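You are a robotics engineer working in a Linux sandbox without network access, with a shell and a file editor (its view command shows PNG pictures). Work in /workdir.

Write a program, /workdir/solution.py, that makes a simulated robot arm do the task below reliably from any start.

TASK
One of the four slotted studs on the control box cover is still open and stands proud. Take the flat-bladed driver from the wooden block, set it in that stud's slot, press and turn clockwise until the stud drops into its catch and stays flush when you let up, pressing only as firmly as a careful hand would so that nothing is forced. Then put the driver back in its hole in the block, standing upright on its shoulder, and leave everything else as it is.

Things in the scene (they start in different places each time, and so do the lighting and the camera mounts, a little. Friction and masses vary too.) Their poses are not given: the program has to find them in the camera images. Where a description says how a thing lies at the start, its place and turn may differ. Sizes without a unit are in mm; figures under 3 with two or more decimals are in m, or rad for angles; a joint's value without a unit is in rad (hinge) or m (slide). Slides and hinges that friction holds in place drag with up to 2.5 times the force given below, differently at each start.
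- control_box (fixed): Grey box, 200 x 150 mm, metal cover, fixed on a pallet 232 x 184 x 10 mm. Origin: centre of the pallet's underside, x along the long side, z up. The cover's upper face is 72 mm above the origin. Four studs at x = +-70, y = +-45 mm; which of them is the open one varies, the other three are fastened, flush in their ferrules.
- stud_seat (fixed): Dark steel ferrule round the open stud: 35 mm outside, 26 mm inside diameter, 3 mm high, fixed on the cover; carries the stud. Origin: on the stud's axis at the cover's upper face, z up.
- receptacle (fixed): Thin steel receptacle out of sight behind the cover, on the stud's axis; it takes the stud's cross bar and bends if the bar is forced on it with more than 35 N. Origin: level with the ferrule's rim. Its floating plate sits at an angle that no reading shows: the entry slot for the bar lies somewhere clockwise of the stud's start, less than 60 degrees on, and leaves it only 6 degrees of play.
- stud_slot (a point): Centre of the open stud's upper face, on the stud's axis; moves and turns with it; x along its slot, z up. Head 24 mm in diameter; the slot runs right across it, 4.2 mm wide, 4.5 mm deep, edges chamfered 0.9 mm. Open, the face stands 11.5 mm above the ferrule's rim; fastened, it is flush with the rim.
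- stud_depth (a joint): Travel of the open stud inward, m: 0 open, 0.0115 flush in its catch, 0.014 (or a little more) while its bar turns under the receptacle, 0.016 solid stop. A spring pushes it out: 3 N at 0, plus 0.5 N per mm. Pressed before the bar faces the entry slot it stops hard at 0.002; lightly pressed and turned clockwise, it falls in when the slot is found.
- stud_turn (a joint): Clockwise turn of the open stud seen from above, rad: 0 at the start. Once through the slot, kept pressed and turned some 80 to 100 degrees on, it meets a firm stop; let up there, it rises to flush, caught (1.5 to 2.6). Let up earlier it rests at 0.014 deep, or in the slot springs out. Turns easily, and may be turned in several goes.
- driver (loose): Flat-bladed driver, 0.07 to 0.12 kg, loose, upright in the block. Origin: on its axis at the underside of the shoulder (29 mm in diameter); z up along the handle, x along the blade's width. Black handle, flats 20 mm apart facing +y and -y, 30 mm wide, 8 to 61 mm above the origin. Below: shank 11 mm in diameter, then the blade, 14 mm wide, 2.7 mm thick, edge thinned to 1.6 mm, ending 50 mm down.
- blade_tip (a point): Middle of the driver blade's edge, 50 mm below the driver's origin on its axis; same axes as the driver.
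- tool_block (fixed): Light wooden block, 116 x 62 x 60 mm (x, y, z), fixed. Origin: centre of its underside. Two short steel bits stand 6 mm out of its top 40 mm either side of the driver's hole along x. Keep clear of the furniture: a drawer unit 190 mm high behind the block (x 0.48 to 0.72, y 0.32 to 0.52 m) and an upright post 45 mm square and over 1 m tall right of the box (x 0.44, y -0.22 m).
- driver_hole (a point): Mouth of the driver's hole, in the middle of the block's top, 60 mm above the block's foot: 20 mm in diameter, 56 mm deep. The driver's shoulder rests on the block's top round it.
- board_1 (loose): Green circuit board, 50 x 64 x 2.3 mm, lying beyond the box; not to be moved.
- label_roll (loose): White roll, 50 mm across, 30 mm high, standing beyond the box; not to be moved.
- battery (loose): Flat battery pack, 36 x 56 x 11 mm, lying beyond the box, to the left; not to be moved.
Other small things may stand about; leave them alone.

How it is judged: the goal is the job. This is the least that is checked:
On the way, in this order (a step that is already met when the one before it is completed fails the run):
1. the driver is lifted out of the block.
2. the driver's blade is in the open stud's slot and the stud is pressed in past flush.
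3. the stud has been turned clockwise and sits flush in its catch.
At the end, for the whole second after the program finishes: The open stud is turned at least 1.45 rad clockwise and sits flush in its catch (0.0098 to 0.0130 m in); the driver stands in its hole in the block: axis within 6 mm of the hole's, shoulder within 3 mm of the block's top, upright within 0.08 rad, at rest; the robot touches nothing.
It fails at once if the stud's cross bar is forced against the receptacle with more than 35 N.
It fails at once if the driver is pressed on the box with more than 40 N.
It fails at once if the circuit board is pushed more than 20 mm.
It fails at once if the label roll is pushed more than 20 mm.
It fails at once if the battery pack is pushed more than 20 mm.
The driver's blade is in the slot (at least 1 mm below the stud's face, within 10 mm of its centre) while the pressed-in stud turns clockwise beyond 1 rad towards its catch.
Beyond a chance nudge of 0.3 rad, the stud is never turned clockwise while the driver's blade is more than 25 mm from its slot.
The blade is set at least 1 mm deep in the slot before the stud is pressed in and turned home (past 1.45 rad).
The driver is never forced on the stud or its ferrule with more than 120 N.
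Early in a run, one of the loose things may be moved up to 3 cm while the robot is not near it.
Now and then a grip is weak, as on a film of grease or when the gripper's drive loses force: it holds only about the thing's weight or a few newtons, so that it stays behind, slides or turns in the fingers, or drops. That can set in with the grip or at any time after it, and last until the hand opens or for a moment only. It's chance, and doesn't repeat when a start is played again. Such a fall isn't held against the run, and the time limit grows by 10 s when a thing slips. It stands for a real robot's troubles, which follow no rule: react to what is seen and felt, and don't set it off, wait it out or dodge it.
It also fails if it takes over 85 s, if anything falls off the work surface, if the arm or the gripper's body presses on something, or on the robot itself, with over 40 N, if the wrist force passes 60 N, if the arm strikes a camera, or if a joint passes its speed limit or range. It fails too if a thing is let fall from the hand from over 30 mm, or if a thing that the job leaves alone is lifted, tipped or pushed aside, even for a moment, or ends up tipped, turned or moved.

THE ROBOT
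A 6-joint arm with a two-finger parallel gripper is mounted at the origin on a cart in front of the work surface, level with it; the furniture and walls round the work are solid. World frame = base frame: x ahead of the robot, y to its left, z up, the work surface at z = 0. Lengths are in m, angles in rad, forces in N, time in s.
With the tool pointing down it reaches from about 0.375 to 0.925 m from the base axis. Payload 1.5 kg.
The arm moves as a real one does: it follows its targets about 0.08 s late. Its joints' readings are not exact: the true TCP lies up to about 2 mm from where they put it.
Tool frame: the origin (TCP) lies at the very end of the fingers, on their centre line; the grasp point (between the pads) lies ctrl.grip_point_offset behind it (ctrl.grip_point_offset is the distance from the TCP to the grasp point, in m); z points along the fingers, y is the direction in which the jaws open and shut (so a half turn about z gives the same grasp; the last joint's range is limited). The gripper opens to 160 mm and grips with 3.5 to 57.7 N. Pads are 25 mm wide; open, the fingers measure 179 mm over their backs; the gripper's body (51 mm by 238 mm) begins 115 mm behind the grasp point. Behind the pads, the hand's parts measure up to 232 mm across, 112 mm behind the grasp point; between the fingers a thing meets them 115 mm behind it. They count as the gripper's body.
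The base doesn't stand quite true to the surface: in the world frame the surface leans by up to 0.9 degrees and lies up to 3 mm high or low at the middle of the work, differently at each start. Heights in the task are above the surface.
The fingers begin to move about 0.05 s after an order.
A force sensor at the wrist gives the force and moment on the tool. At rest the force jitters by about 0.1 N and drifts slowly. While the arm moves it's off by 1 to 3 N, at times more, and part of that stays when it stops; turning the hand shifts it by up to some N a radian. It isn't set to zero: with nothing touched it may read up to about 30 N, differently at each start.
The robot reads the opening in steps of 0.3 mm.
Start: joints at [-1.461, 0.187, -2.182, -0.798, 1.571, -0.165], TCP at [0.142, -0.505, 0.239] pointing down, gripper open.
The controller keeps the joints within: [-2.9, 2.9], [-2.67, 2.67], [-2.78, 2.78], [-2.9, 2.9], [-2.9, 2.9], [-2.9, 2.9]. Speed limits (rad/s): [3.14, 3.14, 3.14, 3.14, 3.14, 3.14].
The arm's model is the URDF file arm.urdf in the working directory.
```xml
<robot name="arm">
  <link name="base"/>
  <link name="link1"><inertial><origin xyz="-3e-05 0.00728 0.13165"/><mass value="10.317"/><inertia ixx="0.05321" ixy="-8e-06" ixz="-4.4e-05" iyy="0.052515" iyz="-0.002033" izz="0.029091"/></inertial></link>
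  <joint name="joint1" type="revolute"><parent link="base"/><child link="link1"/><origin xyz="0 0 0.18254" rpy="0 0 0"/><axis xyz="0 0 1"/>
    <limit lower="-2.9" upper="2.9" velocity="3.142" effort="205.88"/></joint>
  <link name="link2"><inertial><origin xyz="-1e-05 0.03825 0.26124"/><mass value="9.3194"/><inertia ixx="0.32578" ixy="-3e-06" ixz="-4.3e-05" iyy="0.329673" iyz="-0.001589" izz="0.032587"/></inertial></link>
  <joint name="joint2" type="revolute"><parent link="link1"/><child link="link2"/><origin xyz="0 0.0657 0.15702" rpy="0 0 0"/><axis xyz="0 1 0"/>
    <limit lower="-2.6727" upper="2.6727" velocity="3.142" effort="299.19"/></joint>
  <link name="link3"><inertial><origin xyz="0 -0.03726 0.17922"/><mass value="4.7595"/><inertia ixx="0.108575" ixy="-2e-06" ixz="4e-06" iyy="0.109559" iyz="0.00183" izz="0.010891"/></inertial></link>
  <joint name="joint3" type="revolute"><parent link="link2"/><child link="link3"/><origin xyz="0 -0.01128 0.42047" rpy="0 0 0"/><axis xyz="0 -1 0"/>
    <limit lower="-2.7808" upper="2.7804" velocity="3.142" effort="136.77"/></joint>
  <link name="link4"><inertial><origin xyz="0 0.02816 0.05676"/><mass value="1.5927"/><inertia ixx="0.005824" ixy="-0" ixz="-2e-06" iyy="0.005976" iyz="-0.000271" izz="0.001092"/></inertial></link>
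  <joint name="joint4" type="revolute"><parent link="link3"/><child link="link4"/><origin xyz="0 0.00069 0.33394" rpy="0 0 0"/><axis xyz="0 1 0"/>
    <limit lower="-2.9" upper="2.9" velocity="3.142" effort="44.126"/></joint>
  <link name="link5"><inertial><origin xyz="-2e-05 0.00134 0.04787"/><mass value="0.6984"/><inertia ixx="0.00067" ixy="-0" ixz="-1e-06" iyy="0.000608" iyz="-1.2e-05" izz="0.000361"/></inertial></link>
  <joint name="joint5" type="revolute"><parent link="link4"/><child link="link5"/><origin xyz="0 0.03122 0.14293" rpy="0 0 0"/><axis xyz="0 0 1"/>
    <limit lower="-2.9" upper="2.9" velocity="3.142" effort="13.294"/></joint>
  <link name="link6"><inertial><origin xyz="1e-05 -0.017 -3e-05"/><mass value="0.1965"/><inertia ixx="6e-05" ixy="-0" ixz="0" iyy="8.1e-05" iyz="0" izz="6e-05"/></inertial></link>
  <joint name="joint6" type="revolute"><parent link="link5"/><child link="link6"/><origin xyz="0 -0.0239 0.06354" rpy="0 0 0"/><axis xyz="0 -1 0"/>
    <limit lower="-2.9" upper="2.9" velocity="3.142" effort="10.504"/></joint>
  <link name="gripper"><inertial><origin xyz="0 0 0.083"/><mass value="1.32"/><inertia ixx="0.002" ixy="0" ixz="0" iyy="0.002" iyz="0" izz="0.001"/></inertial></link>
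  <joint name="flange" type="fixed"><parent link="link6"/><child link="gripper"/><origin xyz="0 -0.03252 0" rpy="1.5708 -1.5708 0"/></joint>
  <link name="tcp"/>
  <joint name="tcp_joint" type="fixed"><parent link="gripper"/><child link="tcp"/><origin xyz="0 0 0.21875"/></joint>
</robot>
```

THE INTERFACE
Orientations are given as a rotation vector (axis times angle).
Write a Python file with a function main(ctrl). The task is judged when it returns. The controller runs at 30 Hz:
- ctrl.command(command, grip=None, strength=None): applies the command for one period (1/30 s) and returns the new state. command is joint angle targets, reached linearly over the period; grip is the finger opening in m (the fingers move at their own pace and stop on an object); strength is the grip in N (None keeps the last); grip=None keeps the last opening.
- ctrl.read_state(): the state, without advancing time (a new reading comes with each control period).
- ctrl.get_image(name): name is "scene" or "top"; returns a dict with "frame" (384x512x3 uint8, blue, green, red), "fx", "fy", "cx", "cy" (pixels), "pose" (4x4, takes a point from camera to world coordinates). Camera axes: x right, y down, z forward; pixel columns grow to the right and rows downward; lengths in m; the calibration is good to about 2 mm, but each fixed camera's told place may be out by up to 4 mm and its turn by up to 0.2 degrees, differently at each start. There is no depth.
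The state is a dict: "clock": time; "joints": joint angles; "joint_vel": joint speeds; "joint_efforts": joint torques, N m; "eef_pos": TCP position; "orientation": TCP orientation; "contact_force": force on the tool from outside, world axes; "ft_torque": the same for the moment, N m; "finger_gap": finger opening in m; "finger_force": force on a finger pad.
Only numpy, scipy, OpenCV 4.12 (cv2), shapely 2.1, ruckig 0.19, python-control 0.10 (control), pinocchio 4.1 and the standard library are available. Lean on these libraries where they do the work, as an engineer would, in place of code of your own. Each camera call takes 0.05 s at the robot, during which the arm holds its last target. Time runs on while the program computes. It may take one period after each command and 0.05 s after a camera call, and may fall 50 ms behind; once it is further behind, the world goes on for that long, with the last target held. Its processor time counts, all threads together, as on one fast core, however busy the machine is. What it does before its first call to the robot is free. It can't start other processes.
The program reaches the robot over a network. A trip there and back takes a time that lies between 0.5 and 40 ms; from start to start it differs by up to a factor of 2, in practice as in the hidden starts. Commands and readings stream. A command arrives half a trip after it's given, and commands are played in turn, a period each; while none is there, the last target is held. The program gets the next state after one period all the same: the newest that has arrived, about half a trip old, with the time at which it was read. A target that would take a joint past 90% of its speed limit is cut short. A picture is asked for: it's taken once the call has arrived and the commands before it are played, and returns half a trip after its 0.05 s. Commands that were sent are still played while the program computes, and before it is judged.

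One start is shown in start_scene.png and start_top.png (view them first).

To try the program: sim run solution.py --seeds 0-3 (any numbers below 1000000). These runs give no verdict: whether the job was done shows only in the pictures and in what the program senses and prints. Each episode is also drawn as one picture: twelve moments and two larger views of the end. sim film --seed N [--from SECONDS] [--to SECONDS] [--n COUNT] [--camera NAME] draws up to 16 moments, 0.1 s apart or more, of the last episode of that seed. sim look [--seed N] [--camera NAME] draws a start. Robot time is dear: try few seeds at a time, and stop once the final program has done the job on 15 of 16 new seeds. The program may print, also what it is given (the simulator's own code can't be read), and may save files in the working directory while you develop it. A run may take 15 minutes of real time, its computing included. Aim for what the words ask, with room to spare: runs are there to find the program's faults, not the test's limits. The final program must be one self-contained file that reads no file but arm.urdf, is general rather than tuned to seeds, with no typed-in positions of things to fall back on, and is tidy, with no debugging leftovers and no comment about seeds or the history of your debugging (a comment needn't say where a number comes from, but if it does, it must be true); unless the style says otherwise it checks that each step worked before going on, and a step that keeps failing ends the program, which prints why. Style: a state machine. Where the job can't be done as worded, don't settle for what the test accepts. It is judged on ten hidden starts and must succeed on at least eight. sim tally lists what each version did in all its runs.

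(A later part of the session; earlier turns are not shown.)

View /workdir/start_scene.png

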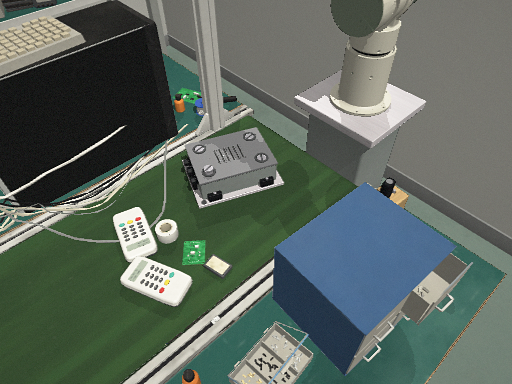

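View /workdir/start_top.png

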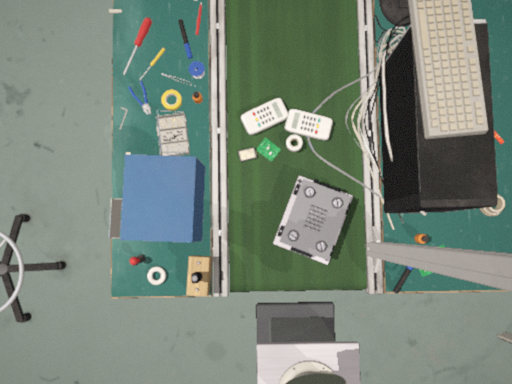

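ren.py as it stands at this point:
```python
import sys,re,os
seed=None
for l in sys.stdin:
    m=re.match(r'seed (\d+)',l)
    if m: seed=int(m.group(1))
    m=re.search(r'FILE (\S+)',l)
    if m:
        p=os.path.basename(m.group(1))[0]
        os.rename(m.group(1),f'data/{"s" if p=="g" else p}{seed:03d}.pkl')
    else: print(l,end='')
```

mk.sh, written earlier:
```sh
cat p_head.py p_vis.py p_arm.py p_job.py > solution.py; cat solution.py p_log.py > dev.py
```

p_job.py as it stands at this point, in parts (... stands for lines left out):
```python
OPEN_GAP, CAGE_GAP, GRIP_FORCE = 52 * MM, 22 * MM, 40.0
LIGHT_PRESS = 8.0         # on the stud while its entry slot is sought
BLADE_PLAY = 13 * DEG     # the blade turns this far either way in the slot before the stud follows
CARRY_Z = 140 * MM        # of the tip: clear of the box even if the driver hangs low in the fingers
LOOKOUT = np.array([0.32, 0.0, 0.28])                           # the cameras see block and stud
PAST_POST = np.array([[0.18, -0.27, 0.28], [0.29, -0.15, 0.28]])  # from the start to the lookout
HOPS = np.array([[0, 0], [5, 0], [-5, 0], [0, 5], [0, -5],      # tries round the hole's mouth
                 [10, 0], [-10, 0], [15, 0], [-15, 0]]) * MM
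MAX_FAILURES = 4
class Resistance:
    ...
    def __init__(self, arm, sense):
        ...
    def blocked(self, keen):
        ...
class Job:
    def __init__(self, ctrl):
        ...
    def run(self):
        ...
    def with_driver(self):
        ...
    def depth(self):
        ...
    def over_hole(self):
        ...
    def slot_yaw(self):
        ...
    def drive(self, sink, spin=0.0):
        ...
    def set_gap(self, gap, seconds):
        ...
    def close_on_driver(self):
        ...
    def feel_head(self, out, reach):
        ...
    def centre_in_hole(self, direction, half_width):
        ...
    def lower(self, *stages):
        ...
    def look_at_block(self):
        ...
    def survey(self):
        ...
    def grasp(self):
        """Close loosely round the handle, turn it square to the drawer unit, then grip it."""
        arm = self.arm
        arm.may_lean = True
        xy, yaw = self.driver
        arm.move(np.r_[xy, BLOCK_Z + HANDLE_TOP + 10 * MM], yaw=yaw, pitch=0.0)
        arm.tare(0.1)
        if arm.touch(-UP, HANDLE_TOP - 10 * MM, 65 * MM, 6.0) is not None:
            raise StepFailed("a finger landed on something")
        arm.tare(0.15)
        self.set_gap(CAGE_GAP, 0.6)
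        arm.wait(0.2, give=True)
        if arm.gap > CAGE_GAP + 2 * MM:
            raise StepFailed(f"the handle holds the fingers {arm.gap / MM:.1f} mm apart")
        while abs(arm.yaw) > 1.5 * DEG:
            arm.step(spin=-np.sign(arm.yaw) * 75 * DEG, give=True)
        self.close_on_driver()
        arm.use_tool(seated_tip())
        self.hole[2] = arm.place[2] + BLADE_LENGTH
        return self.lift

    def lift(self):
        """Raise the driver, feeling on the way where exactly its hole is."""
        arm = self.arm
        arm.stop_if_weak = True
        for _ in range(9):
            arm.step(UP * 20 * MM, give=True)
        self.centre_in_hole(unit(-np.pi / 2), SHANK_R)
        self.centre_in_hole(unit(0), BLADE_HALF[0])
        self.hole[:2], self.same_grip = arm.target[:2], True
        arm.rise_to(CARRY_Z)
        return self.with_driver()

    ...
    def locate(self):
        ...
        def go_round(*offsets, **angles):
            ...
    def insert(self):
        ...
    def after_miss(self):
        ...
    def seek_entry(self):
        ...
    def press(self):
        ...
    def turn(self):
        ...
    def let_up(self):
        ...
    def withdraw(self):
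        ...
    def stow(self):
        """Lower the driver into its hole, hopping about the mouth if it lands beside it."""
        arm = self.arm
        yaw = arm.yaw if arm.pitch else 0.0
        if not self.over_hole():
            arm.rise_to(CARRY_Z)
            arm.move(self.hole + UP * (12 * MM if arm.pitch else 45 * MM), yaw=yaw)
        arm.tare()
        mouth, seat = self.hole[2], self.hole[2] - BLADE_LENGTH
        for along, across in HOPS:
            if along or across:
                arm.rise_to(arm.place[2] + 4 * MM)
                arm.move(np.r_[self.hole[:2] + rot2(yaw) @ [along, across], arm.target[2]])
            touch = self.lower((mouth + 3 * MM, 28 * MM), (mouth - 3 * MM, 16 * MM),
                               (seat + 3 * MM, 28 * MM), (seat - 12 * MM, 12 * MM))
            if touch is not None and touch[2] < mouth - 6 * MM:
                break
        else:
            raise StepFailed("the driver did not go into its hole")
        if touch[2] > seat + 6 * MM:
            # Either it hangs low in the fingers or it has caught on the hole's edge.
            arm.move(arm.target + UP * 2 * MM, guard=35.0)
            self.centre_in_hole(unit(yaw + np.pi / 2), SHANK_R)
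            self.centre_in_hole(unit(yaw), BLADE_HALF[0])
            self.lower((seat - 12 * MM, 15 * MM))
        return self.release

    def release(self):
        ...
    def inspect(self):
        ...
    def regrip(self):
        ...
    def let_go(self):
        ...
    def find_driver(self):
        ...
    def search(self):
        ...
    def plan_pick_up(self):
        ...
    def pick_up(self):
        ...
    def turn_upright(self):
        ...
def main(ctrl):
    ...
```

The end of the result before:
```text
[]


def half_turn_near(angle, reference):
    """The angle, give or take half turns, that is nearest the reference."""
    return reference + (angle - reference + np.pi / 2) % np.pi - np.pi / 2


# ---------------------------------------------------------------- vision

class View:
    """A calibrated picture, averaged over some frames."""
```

```bash
cd /workdir && md5sum solution.py && sim run solution.py --seeds 300-303
```

```text
934aadfaac53154789b6e46a4751e601  solution.py
seed 300: ran (48.83 s, 0.23 s of it while the program computed)
  peaks (forces smoothed over 0.04 s; joint_speed as a share of its limit): {'wrist_N': 17.18, 'joint_speed': 0.59}
  printed:
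      0.0 s  survey
             open stud at [0.4411 0.0337 0.086 ], slot at -3 deg
      3.1 s  grasp
      8.0 s  lift
     10.3 s  locate
     23.7 s  insert
     25.8 s  seek_entry
     28.9 s  press
     31.0 s  turn
     35.4 s  let_up
             the stud rests 11.1 mm in, turned by 125 deg
     36.7 s  withdraw
     37.7 s  stow
     44.1 s  release
     45.6 s  inspect
             the driver stands 0.6 mm off centre
    Done: the stud is flush in its catch and the driver stands in its block.
seed 301: ran (47.36 s, 0.23 s of it while the program computed)
  peaks (forces smoothed over 0.04 s; joint_speed as a share of its limit): {'wrist_N': 15.09, 'joint_speed': 0.59}
  printed:
      0.0 s  survey
             open stud at [ 0.4671 -0.016   0.0841], slot at -24 deg
      3.1 s  grasp
      7.8 s  lift
      9.7 s  locate
     22.9 s  insert
     25.0 s  seek_entry
     27.4 s  press
     29.6 s  turn
     33.9 s  let_up
             the stud rests 11.1 mm in, turned by 113 deg
     35.4 s  withdraw
     36.3 s  stow
     42.7 s  release
     44.2 s  inspect
             the driver stands 1.0 mm off centre
    Done: the stud is flush in its catch and the driver stands in its block.
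seed 302: ran (48.77 s, 0.23 s of it while the program computed)
  peaks (forces smoothed over 0.04 s; joint_speed as a share of its limit): {'wrist_N': 16.14, 'joint_speed': 0.59}
  printed:
      0.0 s  survey
             open stud at [ 0.4348 -0.0086  0.0864], slot at 19 deg
      3.1 s  grasp
      7.8 s  lift
     10.2 s  locate
     23.7 s  insert
     25.7 s  seek_entry
     29.2 s  press
     31.4 s  turn
     35.7 s  let_up
             the stud rests 11.1 mm in, turned by 130 deg
     36.9 s  withdraw
     37.8 s  stow
     44.1 s  release
     45.6 s  inspect
             the driver stands 0.2 mm off centre
    Done: the stud is flush in its catch and the driver stands in its block.
seed 303: ran (47.77 s, 0.24 s of it while the program computed)
  peaks (forces smoothed over 0.04 s; joint_speed as a share of its limit): {'wrist_N': 15.75, 'joint_speed': 0.59}
  printed:
      0.0 s  survey
             open stud at [0.5865 0.026  0.088 ], slot at -50 deg
      3.1 s  grasp
      7.9 s  lift
     10.2 s  locate
     22.8 s  insert
     24.9 s  seek_entry
     27.8 s  press
     30.0 s  turn
     34.4 s  let_up
             the stud rests 11.1 mm in, turned by 121 deg
     36.0 s  withdraw
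     36.9 s  stow
     43.1 s  release
     44.7 s  inspect
             the driver stands 0.7 mm off centre
    Done: the stud is flush in its catch and the driver stands in its block.
seed 300 drawn, picture: /workdir/pics/film_48_300.png
seed 301 drawn, picture: /workdir/pics/film_48_301.png
seed 302 drawn, picture: /workdir/pics/film_48_302.png
seed 303 drawn, picture: /workdir/pics/film_48_303.png
4 run
```

View /workdir/pics/film_48_301.png

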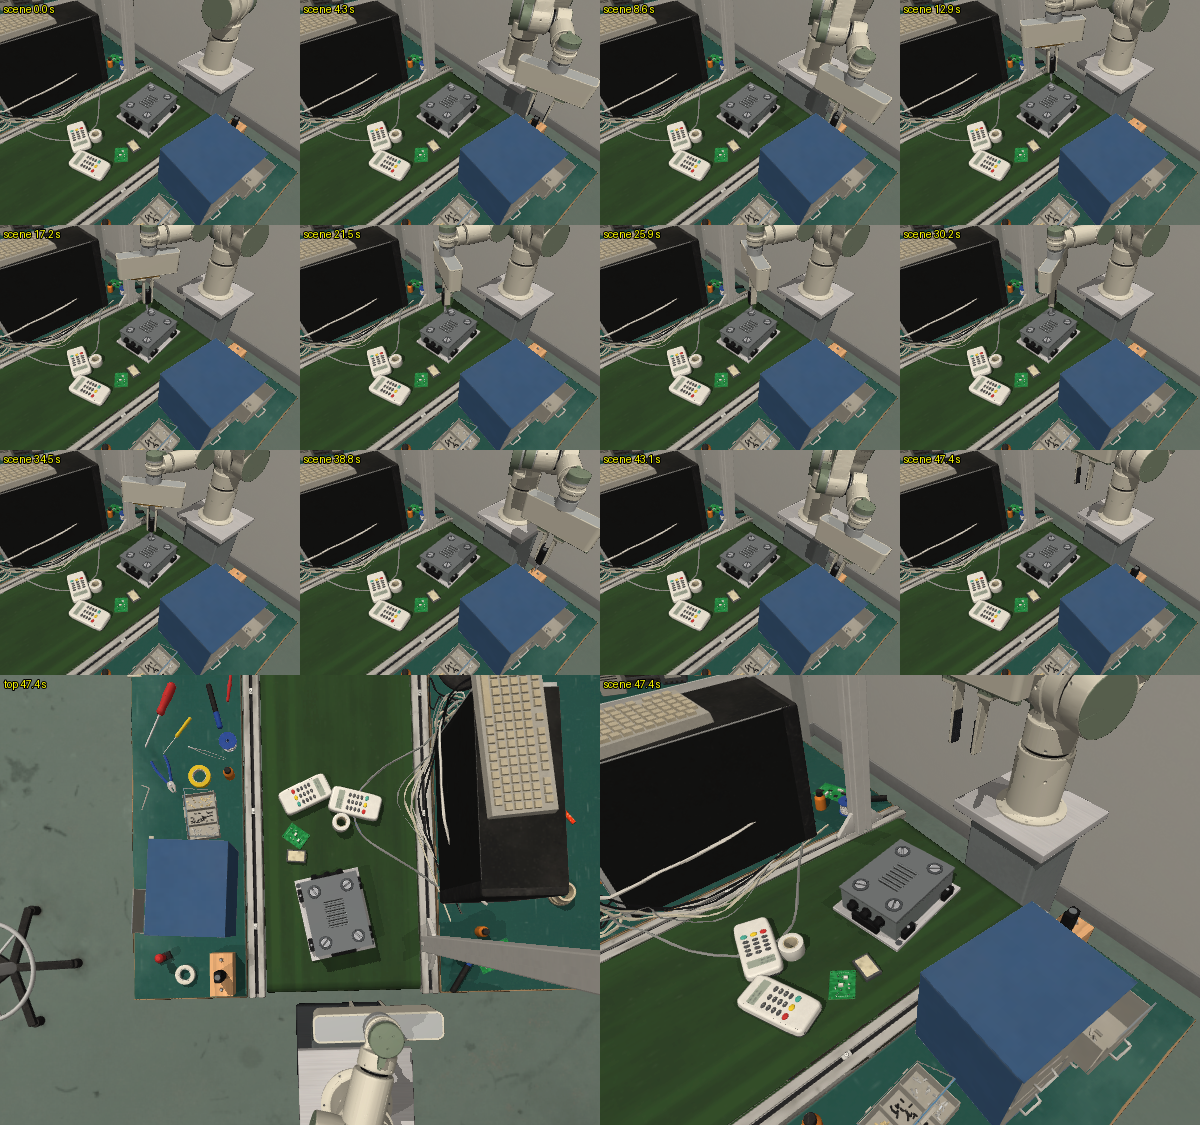

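```bash
cd /workdir && sim run solution.py --seeds 304-309 | grep -vE "^ +[0-9.]+ s  (survey|grasp|lift|locate|insert|seek_entry|press|turn|let_up|withdraw|stow|release|inspect)$"
```

```text
seed 304: ran (48.11 s, 0.23 s of it while the program computed)
  peaks (forces smoothed over 0.04 s; joint_speed as a share of its limit): {'wrist_N': 15.65, 'joint_speed': 0.6}
  printed:
             open stud at [ 0.6433 -0.0758  0.0877], slot at -40 deg
             the stud rests 11.1 mm in, turned by 113 deg
             the driver stands 1.1 mm off centre
    Done: the stud is flush in its catch and the driver stands in its block.
seed 305: ran (48.62 s, 0.23 s of it while the program computed)
  peaks (forces smoothed over 0.04 s; joint_speed as a share of its limit): {'wrist_N': 15.4, 'joint_speed': 0.59}
  printed:
             open stud at [0.511  0.0493 0.0861], slot at 28 deg
             the stud rests 11.1 mm in, turned by 127 deg
             the driver stands 0.2 mm off centre
    Done: the stud is flush in its catch and the driver stands in its block.
seed 306: ran (46.91 s, 0.23 s of it while the program computed)
  peaks (forces smoothed over 0.04 s; joint_speed as a share of its limit): {'wrist_N': 15.81, 'joint_speed': 0.6}
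  printed:
             open stud at [0.4738 0.0597 0.0869], slot at 24 deg
             the stud rests 11.1 mm in, turned by 120 deg
             the driver stands 0.5 mm off centre
    Done: the stud is flush in its catch and the driver stands in its block.
seed 307: ran (51.8 s, 0.26 s of it while the program computed)
  peaks (forces smoothed over 0.04 s; joint_speed as a share of its limit): {'wrist_N': 15.1, 'joint_speed': 0.59}
  printed:
             open stud at [0.5435 0.1135 0.0871], slot at 23 deg
             lift failed: the grip has lost its force
      7.4 s  regrip
             the stud rests 11.1 mm in, turned by 143 deg
             the driver stands 0.5 mm off centre
    Done: the stud is flush in its catch and the driver stands in its block.
seed 308: ran (48.83 s, 0.23 s of it while the program computed)
  peaks (forces smoothed over 0.04 s; joint_speed as a share of its limit): {'wrist_N': 15.73, 'joint_speed': 0.59}
  printed:
             open stud at [0.4711 0.0248 0.0841], slot at 5 deg
             the stud rests 11.1 mm in, turned by 125 deg
             the driver stands 0.3 mm off centre
    Done: the stud is flush in its catch and the driver stands in its block.
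seed 309: ran (50.11 s, 0.23 s of it while the program computed)
  peaks (forces smoothed over 0.04 s; joint_speed as a share of its limit): {'wrist_N': 16.23, 'joint_speed': 0.59}
  printed:
             open stud at [0.616  0.0972 0.0866], slot at -1 deg
             the stud rests 11.1 mm in, turned by 143 deg
             the driver stands 1.0 mm off centre
    Done: the stud is flush in its catch and the driver stands in its block.
seed 304 drawn, picture: /workdir/pics/film_54_304.png
seed 305 drawn, picture: /workdir/pics/film_54_305.png
seed 306 drawn, picture: /workdir/pics/film_54_306.png
seed 307 drawn, picture: /workdir/pics/film_54_307.png
seed 308 drawn, picture: /workdir/pics/film_54_308.png
seed 309 drawn, picture: /workdir/pics/film_54_309.png
6 run
```

```bash
cd /workdir && sim run solution.py --seeds 310-315 | grep -vE "^ +[0-9.]+ s  (survey|grasp|lift|locate|insert|seek_entry|press|turn|let_up|withdraw|stow|release|inspect)$"
```

```text
seed 310: ran (48.46 s, 0.17 s of it while the program computed)
  peaks (forces smoothed over 0.04 s; joint_speed as a share of its limit): {'wrist_N': 15.46, 'joint_speed': 0.59}
  printed:
             open stud at [0.4789 0.0875 0.0885], slot at 5 deg
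             the stud rests 11.1 mm in, turned by 130 deg
             the driver stands 0.5 mm off centre
    Done: the stud is flush in its catch and the driver stands in its block.
seed 311: ran (50.53 s, 0.17 s of it while the program computed)
  peaks (forces smoothed over 0.04 s; joint_speed as a share of its limit): {'wrist_N': 16.46, 'joint_speed': 0.59}
  printed:
             open stud at [ 0.4439 -0.0074  0.0877], slot at -47 deg
             lift failed: the grip has lost its force
      9.6 s  regrip
             the stud rests 11.2 mm in, turned by 110 deg
             the driver stands 0.4 mm off centre
    Done: the stud is flush in its catch and the driver stands in its block.
seed 312: ran (49.31 s, 0.18 s of it while the program computed)
  peaks (forces smoothed over 0.04 s; joint_speed as a share of its limit): {'wrist_N': 16.22, 'joint_speed': 0.6}
  printed:
             open stud at [ 0.4873 -0.062   0.0866], slot at -23 deg
             the stud rests 11.1 mm in, turned by 131 deg
             the driver stands 1.0 mm off centre
    Done: the stud is flush in its catch and the driver stands in its block.
seed 313: ran (51.83 s, 0.17 s of it while the program computed)
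  peaks (forces smoothed over 0.04 s; joint_speed as a share of its limit): {'wrist_N': 25.01, 'joint_speed': 0.59}
  printed:
             open stud at [0.4496 0.1717 0.0876], slot at -4 deg
             the stud rests 11.1 mm in, turned by 116 deg
             the driver stands 2.2 mm off centre
    Done: the stud is flush in its catch and the driver stands in its block.
seed 314: ran (48.77 s, 0.22 s of it while the program computed)
  peaks (forces smoothed over 0.04 s; joint_speed as a share of its limit): {'wrist_N': 15.75, 'joint_speed': 0.59}
  printed:
             open stud at [0.512  0.0555 0.0847], slot at -4 deg
             the stud rests 11.0 mm in, turned by 125 deg
             the driver stands 0.5 mm off centre
    Done: the stud is flush in its catch and the driver stands in its block.
seed 315: ran (49.01 s, 0.26 s of it while the program computed)
  peaks (forces smoothed over 0.04 s; joint_speed as a share of its limit): {'wrist_N': 14.61, 'joint_speed': 0.59}
  printed:
             open stud at [0.6191 0.1032 0.0848], slot at 36 deg
             the stud rests 11.2 mm in, turned by 142 deg
             the driver stands 0.4 mm off centre
    Done: the stud is flush in its catch and the driver stands in its block.
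seed 310 drawn, picture: /workdir/pics/film_60_310.png
seed 311 drawn, picture: /workdir/pics/film_60_311.png
seed 312 drawn, picture: /workdir/pics/film_60_312.png
seed 313 drawn, picture: /workdir/pics/film_60_313.png
seed 314 drawn, picture: /workdir/pics/film_60_314.png
seed 315 drawn, picture: /workdir/pics/film_60_315.png
6 run
```

View /workdir/pics/film_60_313.png

```bash
cd /workdir && sim film --seed 313 --from 37 --to 49 --n 16 --camera scene; ls -t /tmp/bash_jobs.$UID | head -3
```

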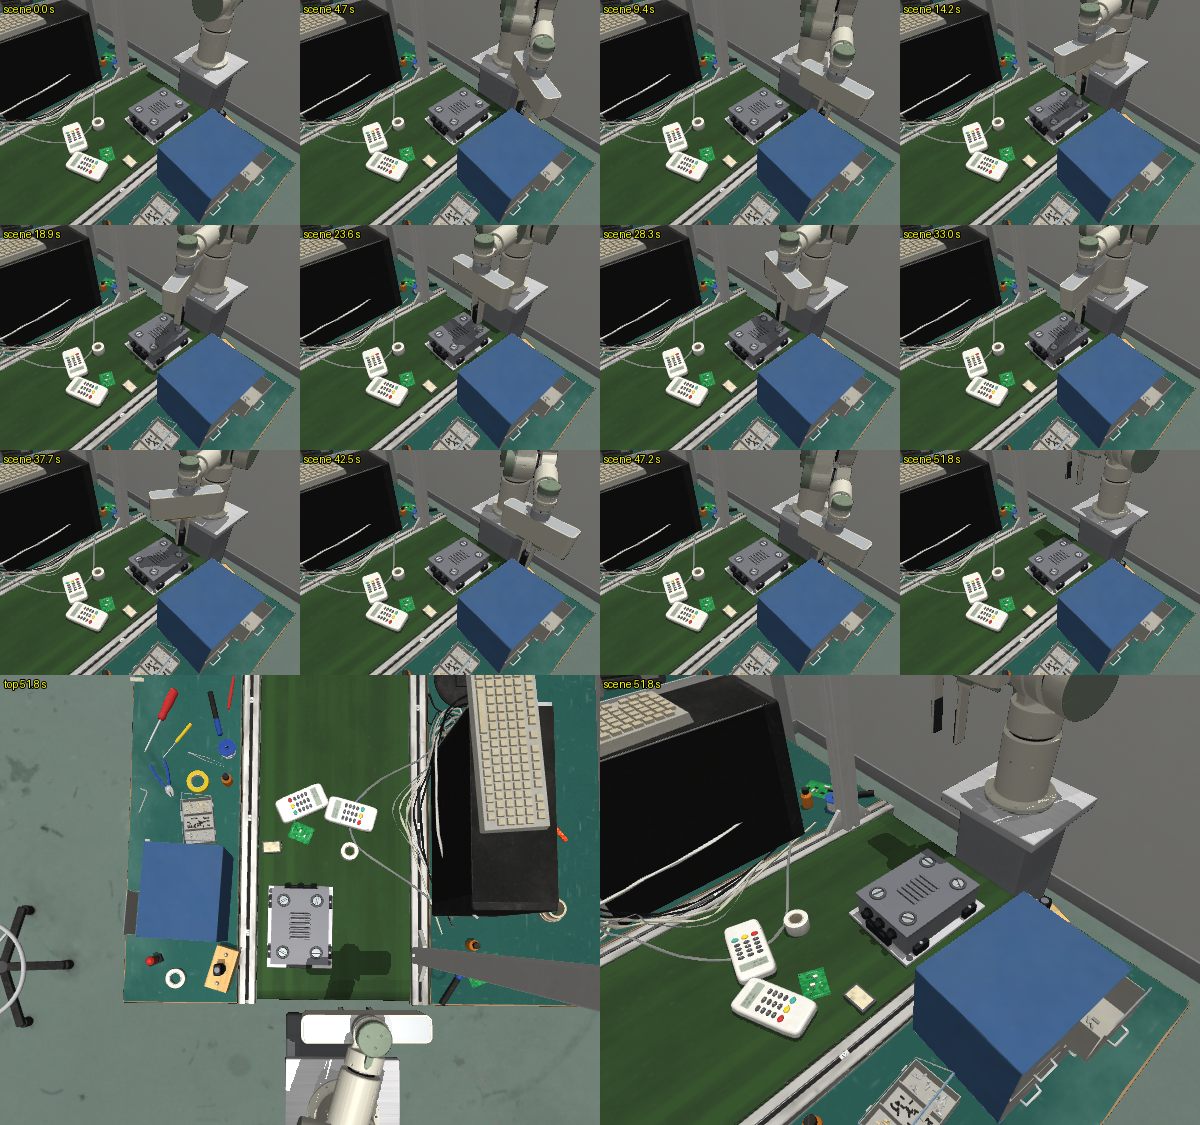

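```text
picture: /workdir/pics/part_3_313.png
e8c82d8096e4
```

```bash
cd /workdir && sim run dev.py --seeds 313 | python3 ren.py && python3 pl.py 313 0 53 pics/a.png
```

```text
seed 313: ran (51.82 s, 0.17 s of it while the program computed)
  peaks (forces smoothed over 0.04 s; joint_speed as a share of its limit): {'wrist_N': 25.0, 'joint_speed': 0.59}
  printed:
      0.0 s  survey
             open stud at [0.4496 0.1717 0.0876], slot at -4 deg
      3.0 s  grasp
      8.4 s  lift
     10.2 s  locate
     24.3 s  insert
     26.4 s  seek_entry
     28.9 s  press
     31.2 s  turn
     35.5 s  let_up
             the stud rests 11.1 mm in, turned by 116 deg
     37.0 s  withdraw
     37.9 s  stow
     47.1 s  release
     48.7 s  inspect
             the driver stands 2.2 mm off centre
    Done: the stud is flush in its catch and the driver stands in its block.
seed 313 drawn, picture: /workdir/pics/film_61_313.png
1 run
```

```bash
cd /workdir && python3 pl.py 313 40.5 49 pics/b.png; python3 pl.py 313 3 11 pics/c.png
```

View /workdir/pics/a.png

View /workdir/pics/b.png

View /workdir/pics/c.png

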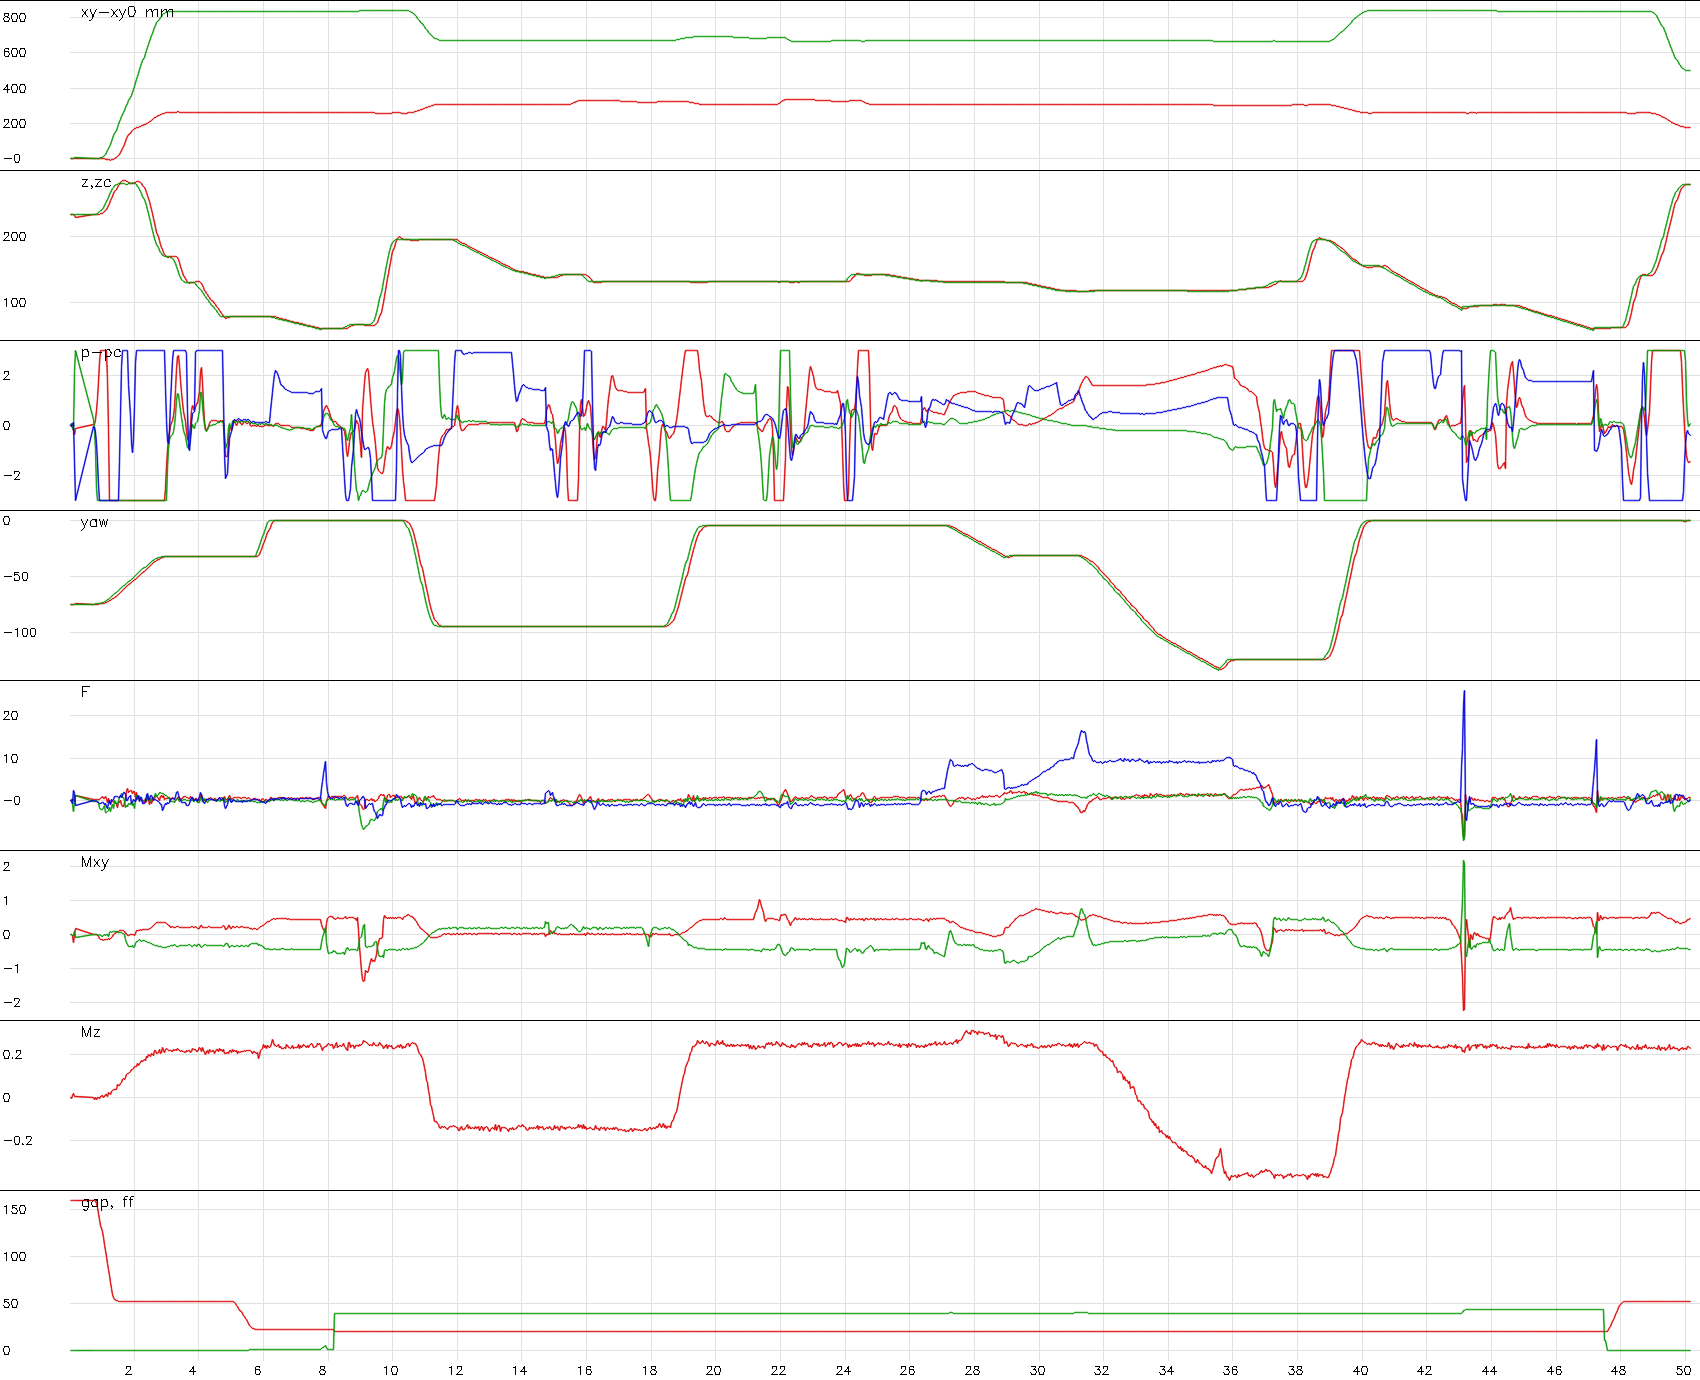

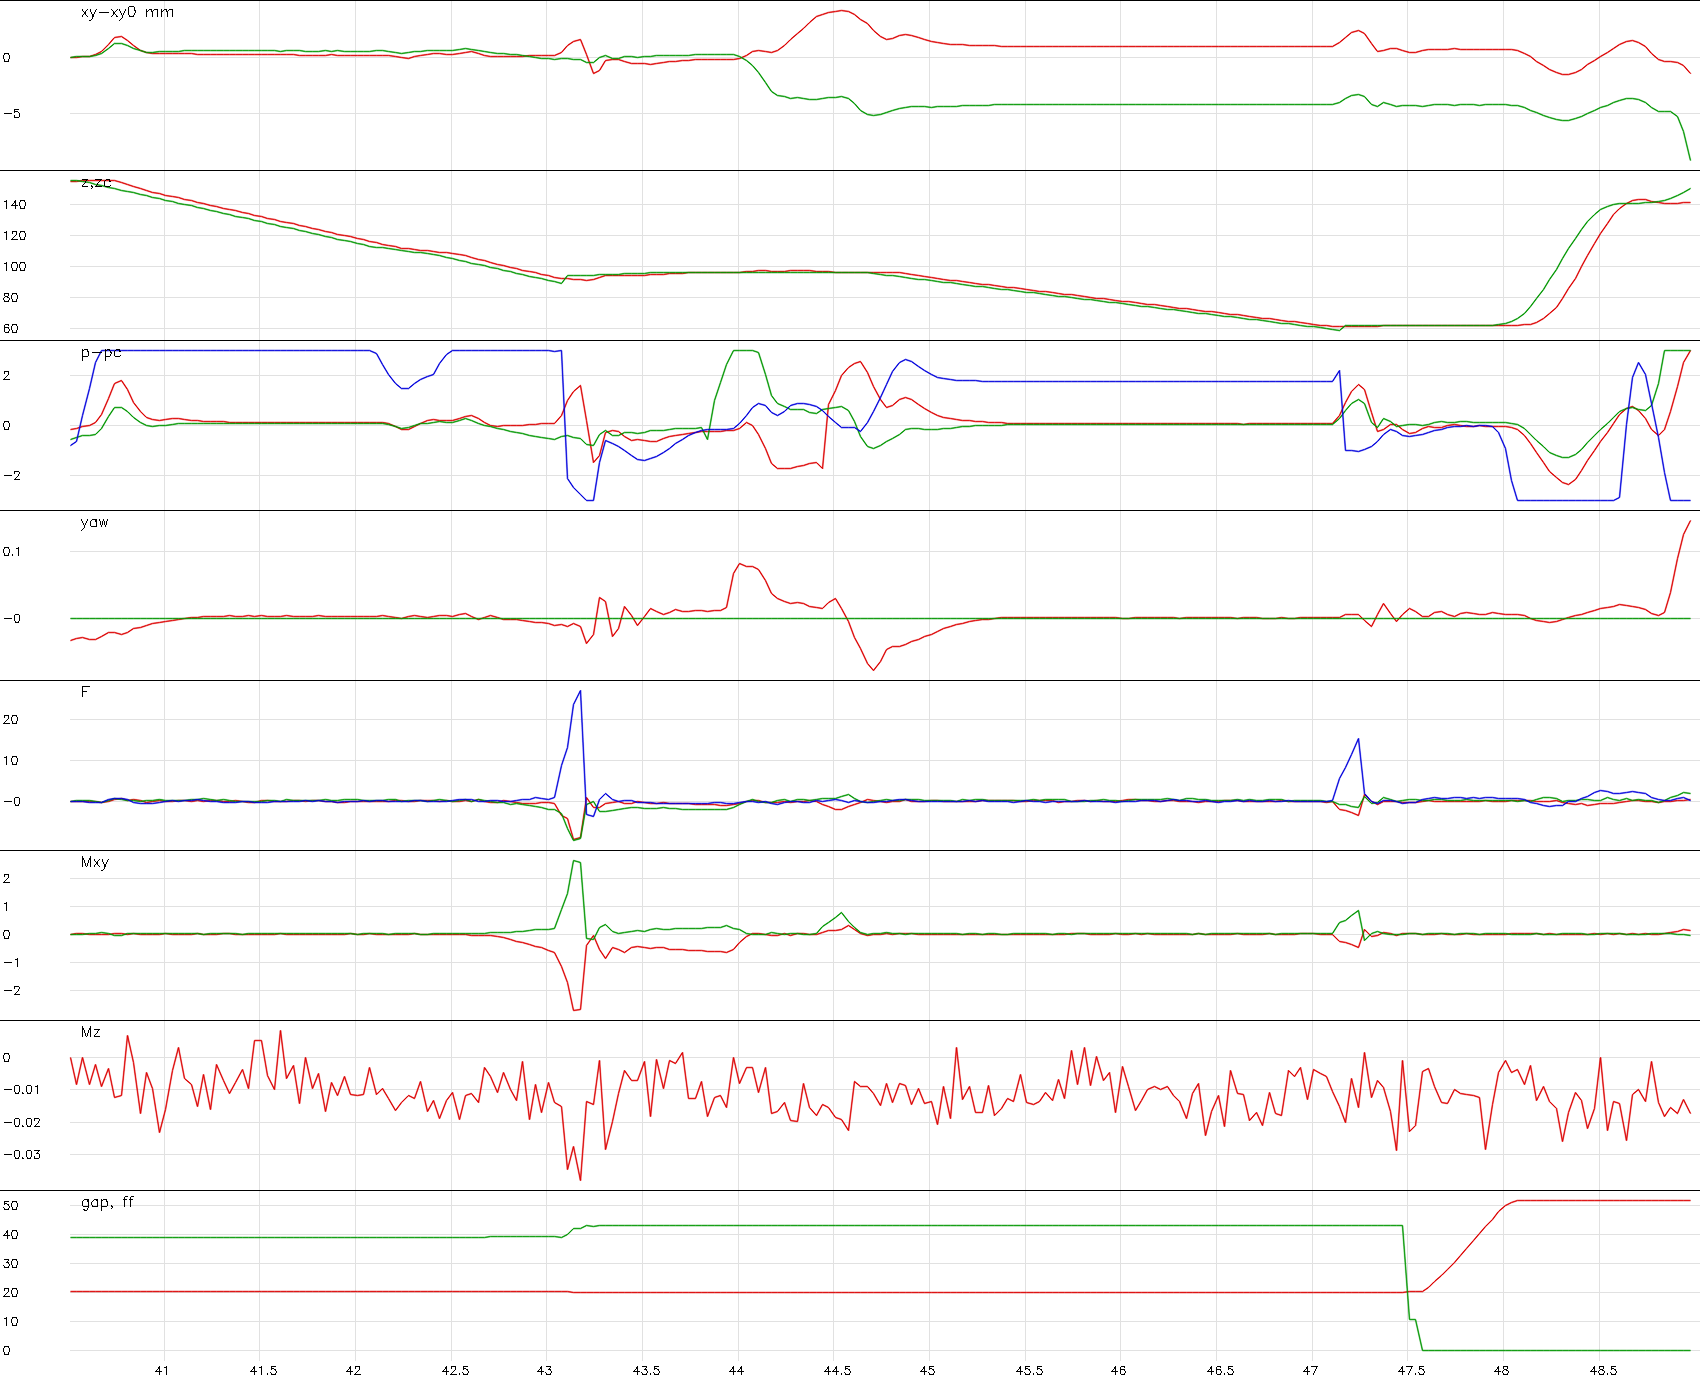

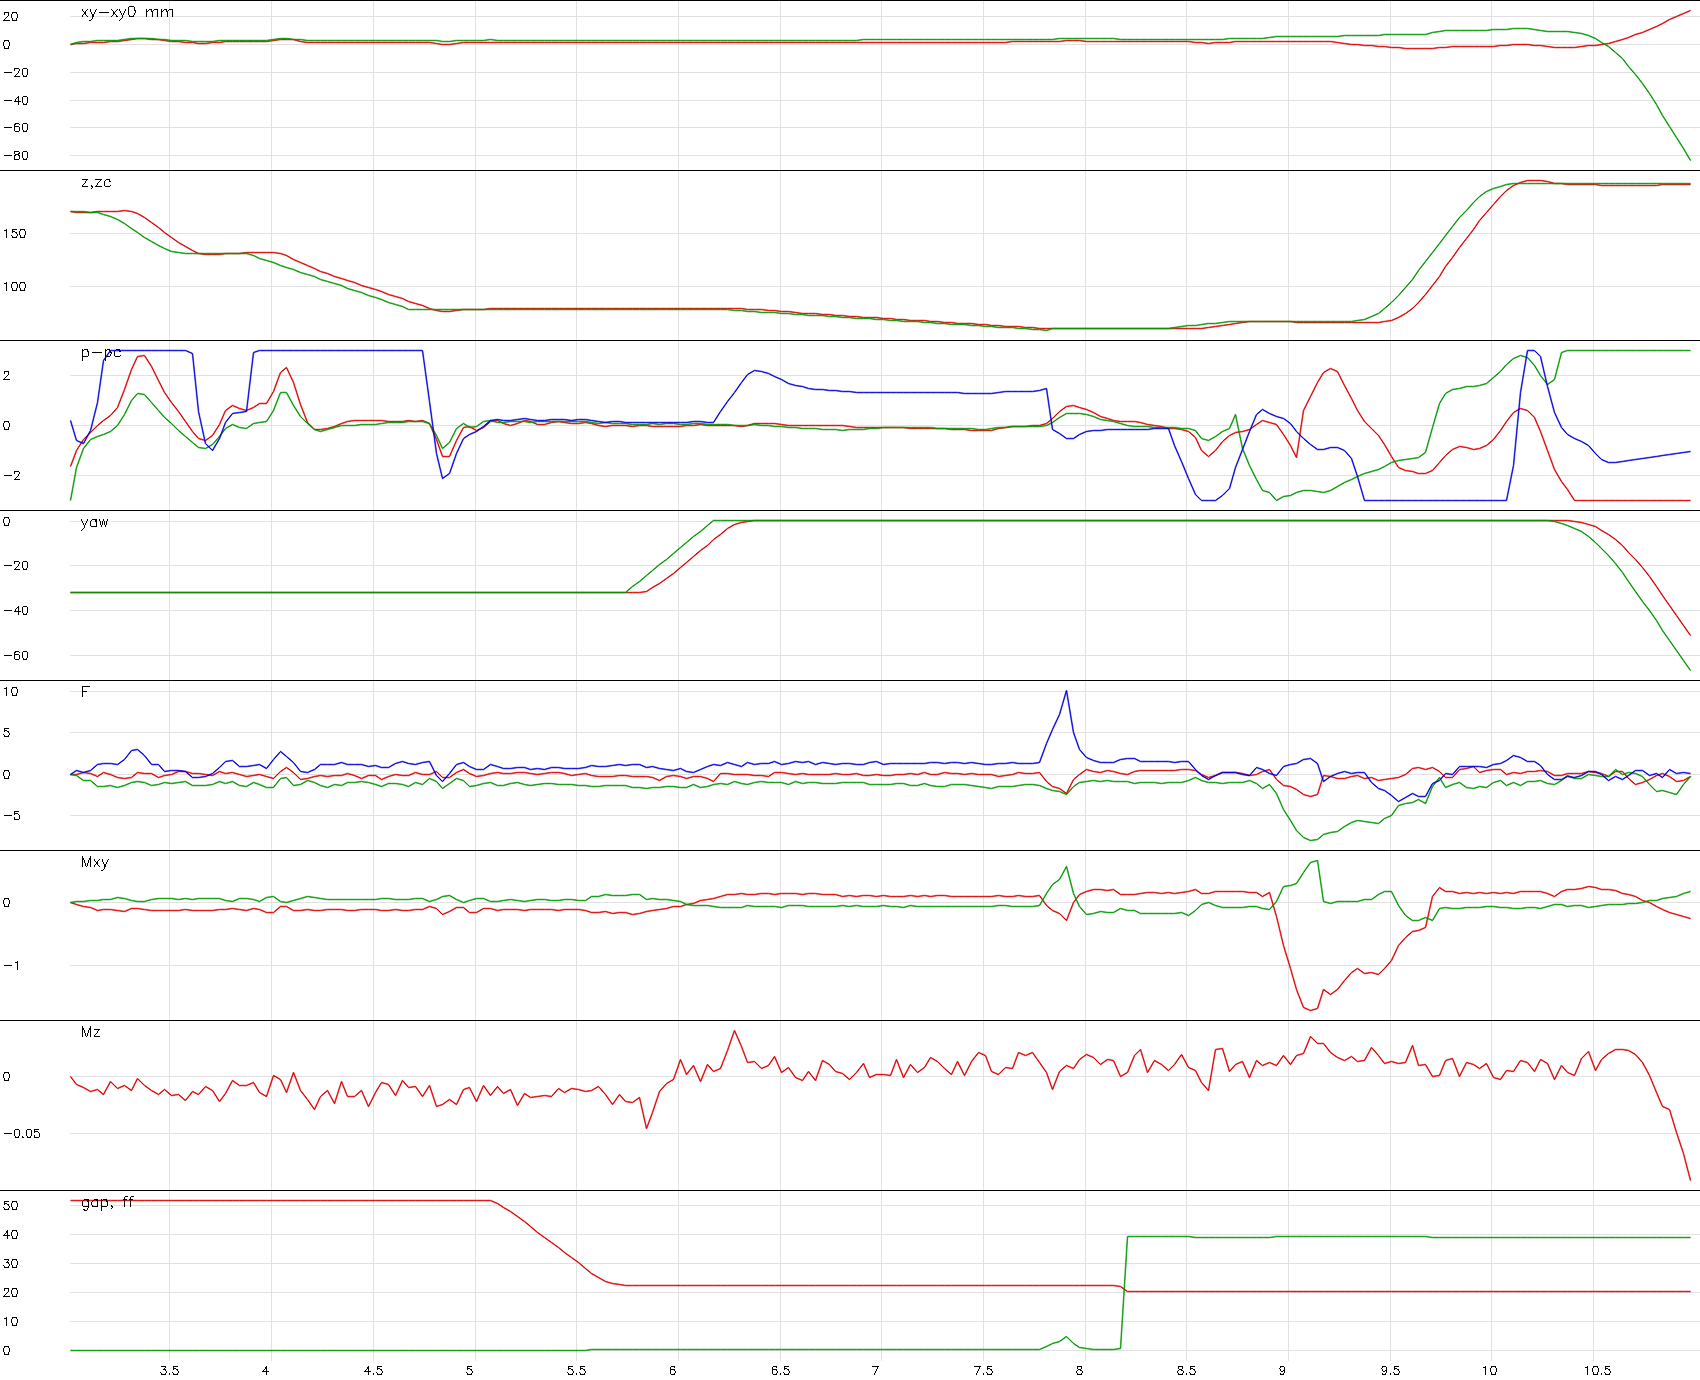

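```bash
cd /workdir && python3 - <<'E'
s=open('p_job.py').read()
def rep(a,b):
    global s
    assert s.count(a)==1,(a,s.count(a))
    s=s.replace(a,b)
rep("""75 * DEG, give=True)
        self.close_on_driver()
""","""75 * DEG, give=True)
        arm.tare(0.2)
        self.close_on_driver()
""")
rep("""            arm.step(UP * 20 * MM, give=True)
        self.centre_in_hole""","""            arm.step(UP * 20 * MM, give=True)
        arm.tare(0.2)
        self.centre_in_hole""")
rep("(mouth - 3 * MM, 16 * MM)","(mouth - 23 * MM, 16 * MM)")
open('p_job.py','w').write(s)
E
sh mk.sh; sim run dev.py --seeds 313 | python3 ren.py && python3 pl.py 313 5 13 pics/c.png
```

View /workdir/pics/c.png

```text
seed 313: ran (50.8 s, 0.25 s of it while the program computed)
  peaks (forces smoothed over 0.04 s; joint_speed as a share of its limit): {'wrist_N': 16.71, 'joint_speed': 0.59}
  printed:
      0.0 s  survey
             open stud at [0.4496 0.1717 0.0876], slot at -4 deg
      3.1 s  grasp
      8.8 s  lift
     11.3 s  locate
     25.5 s  insert
     27.6 s  seek_entry
     30.1 s  press
     32.4 s  turn
     36.8 s  let_up
             the stud rests 11.1 mm in, turned by 116 deg
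     38.2 s  withdraw
     39.1 s  stow
     46.1 s  release
     47.6 s  inspect
             the driver stands 0.7 mm off centre
    Done: the stud is flush in its catch and the driver stands in its block.
seed 313 drawn, picture: /workdir/pics/film_62_313.png
1 run
```

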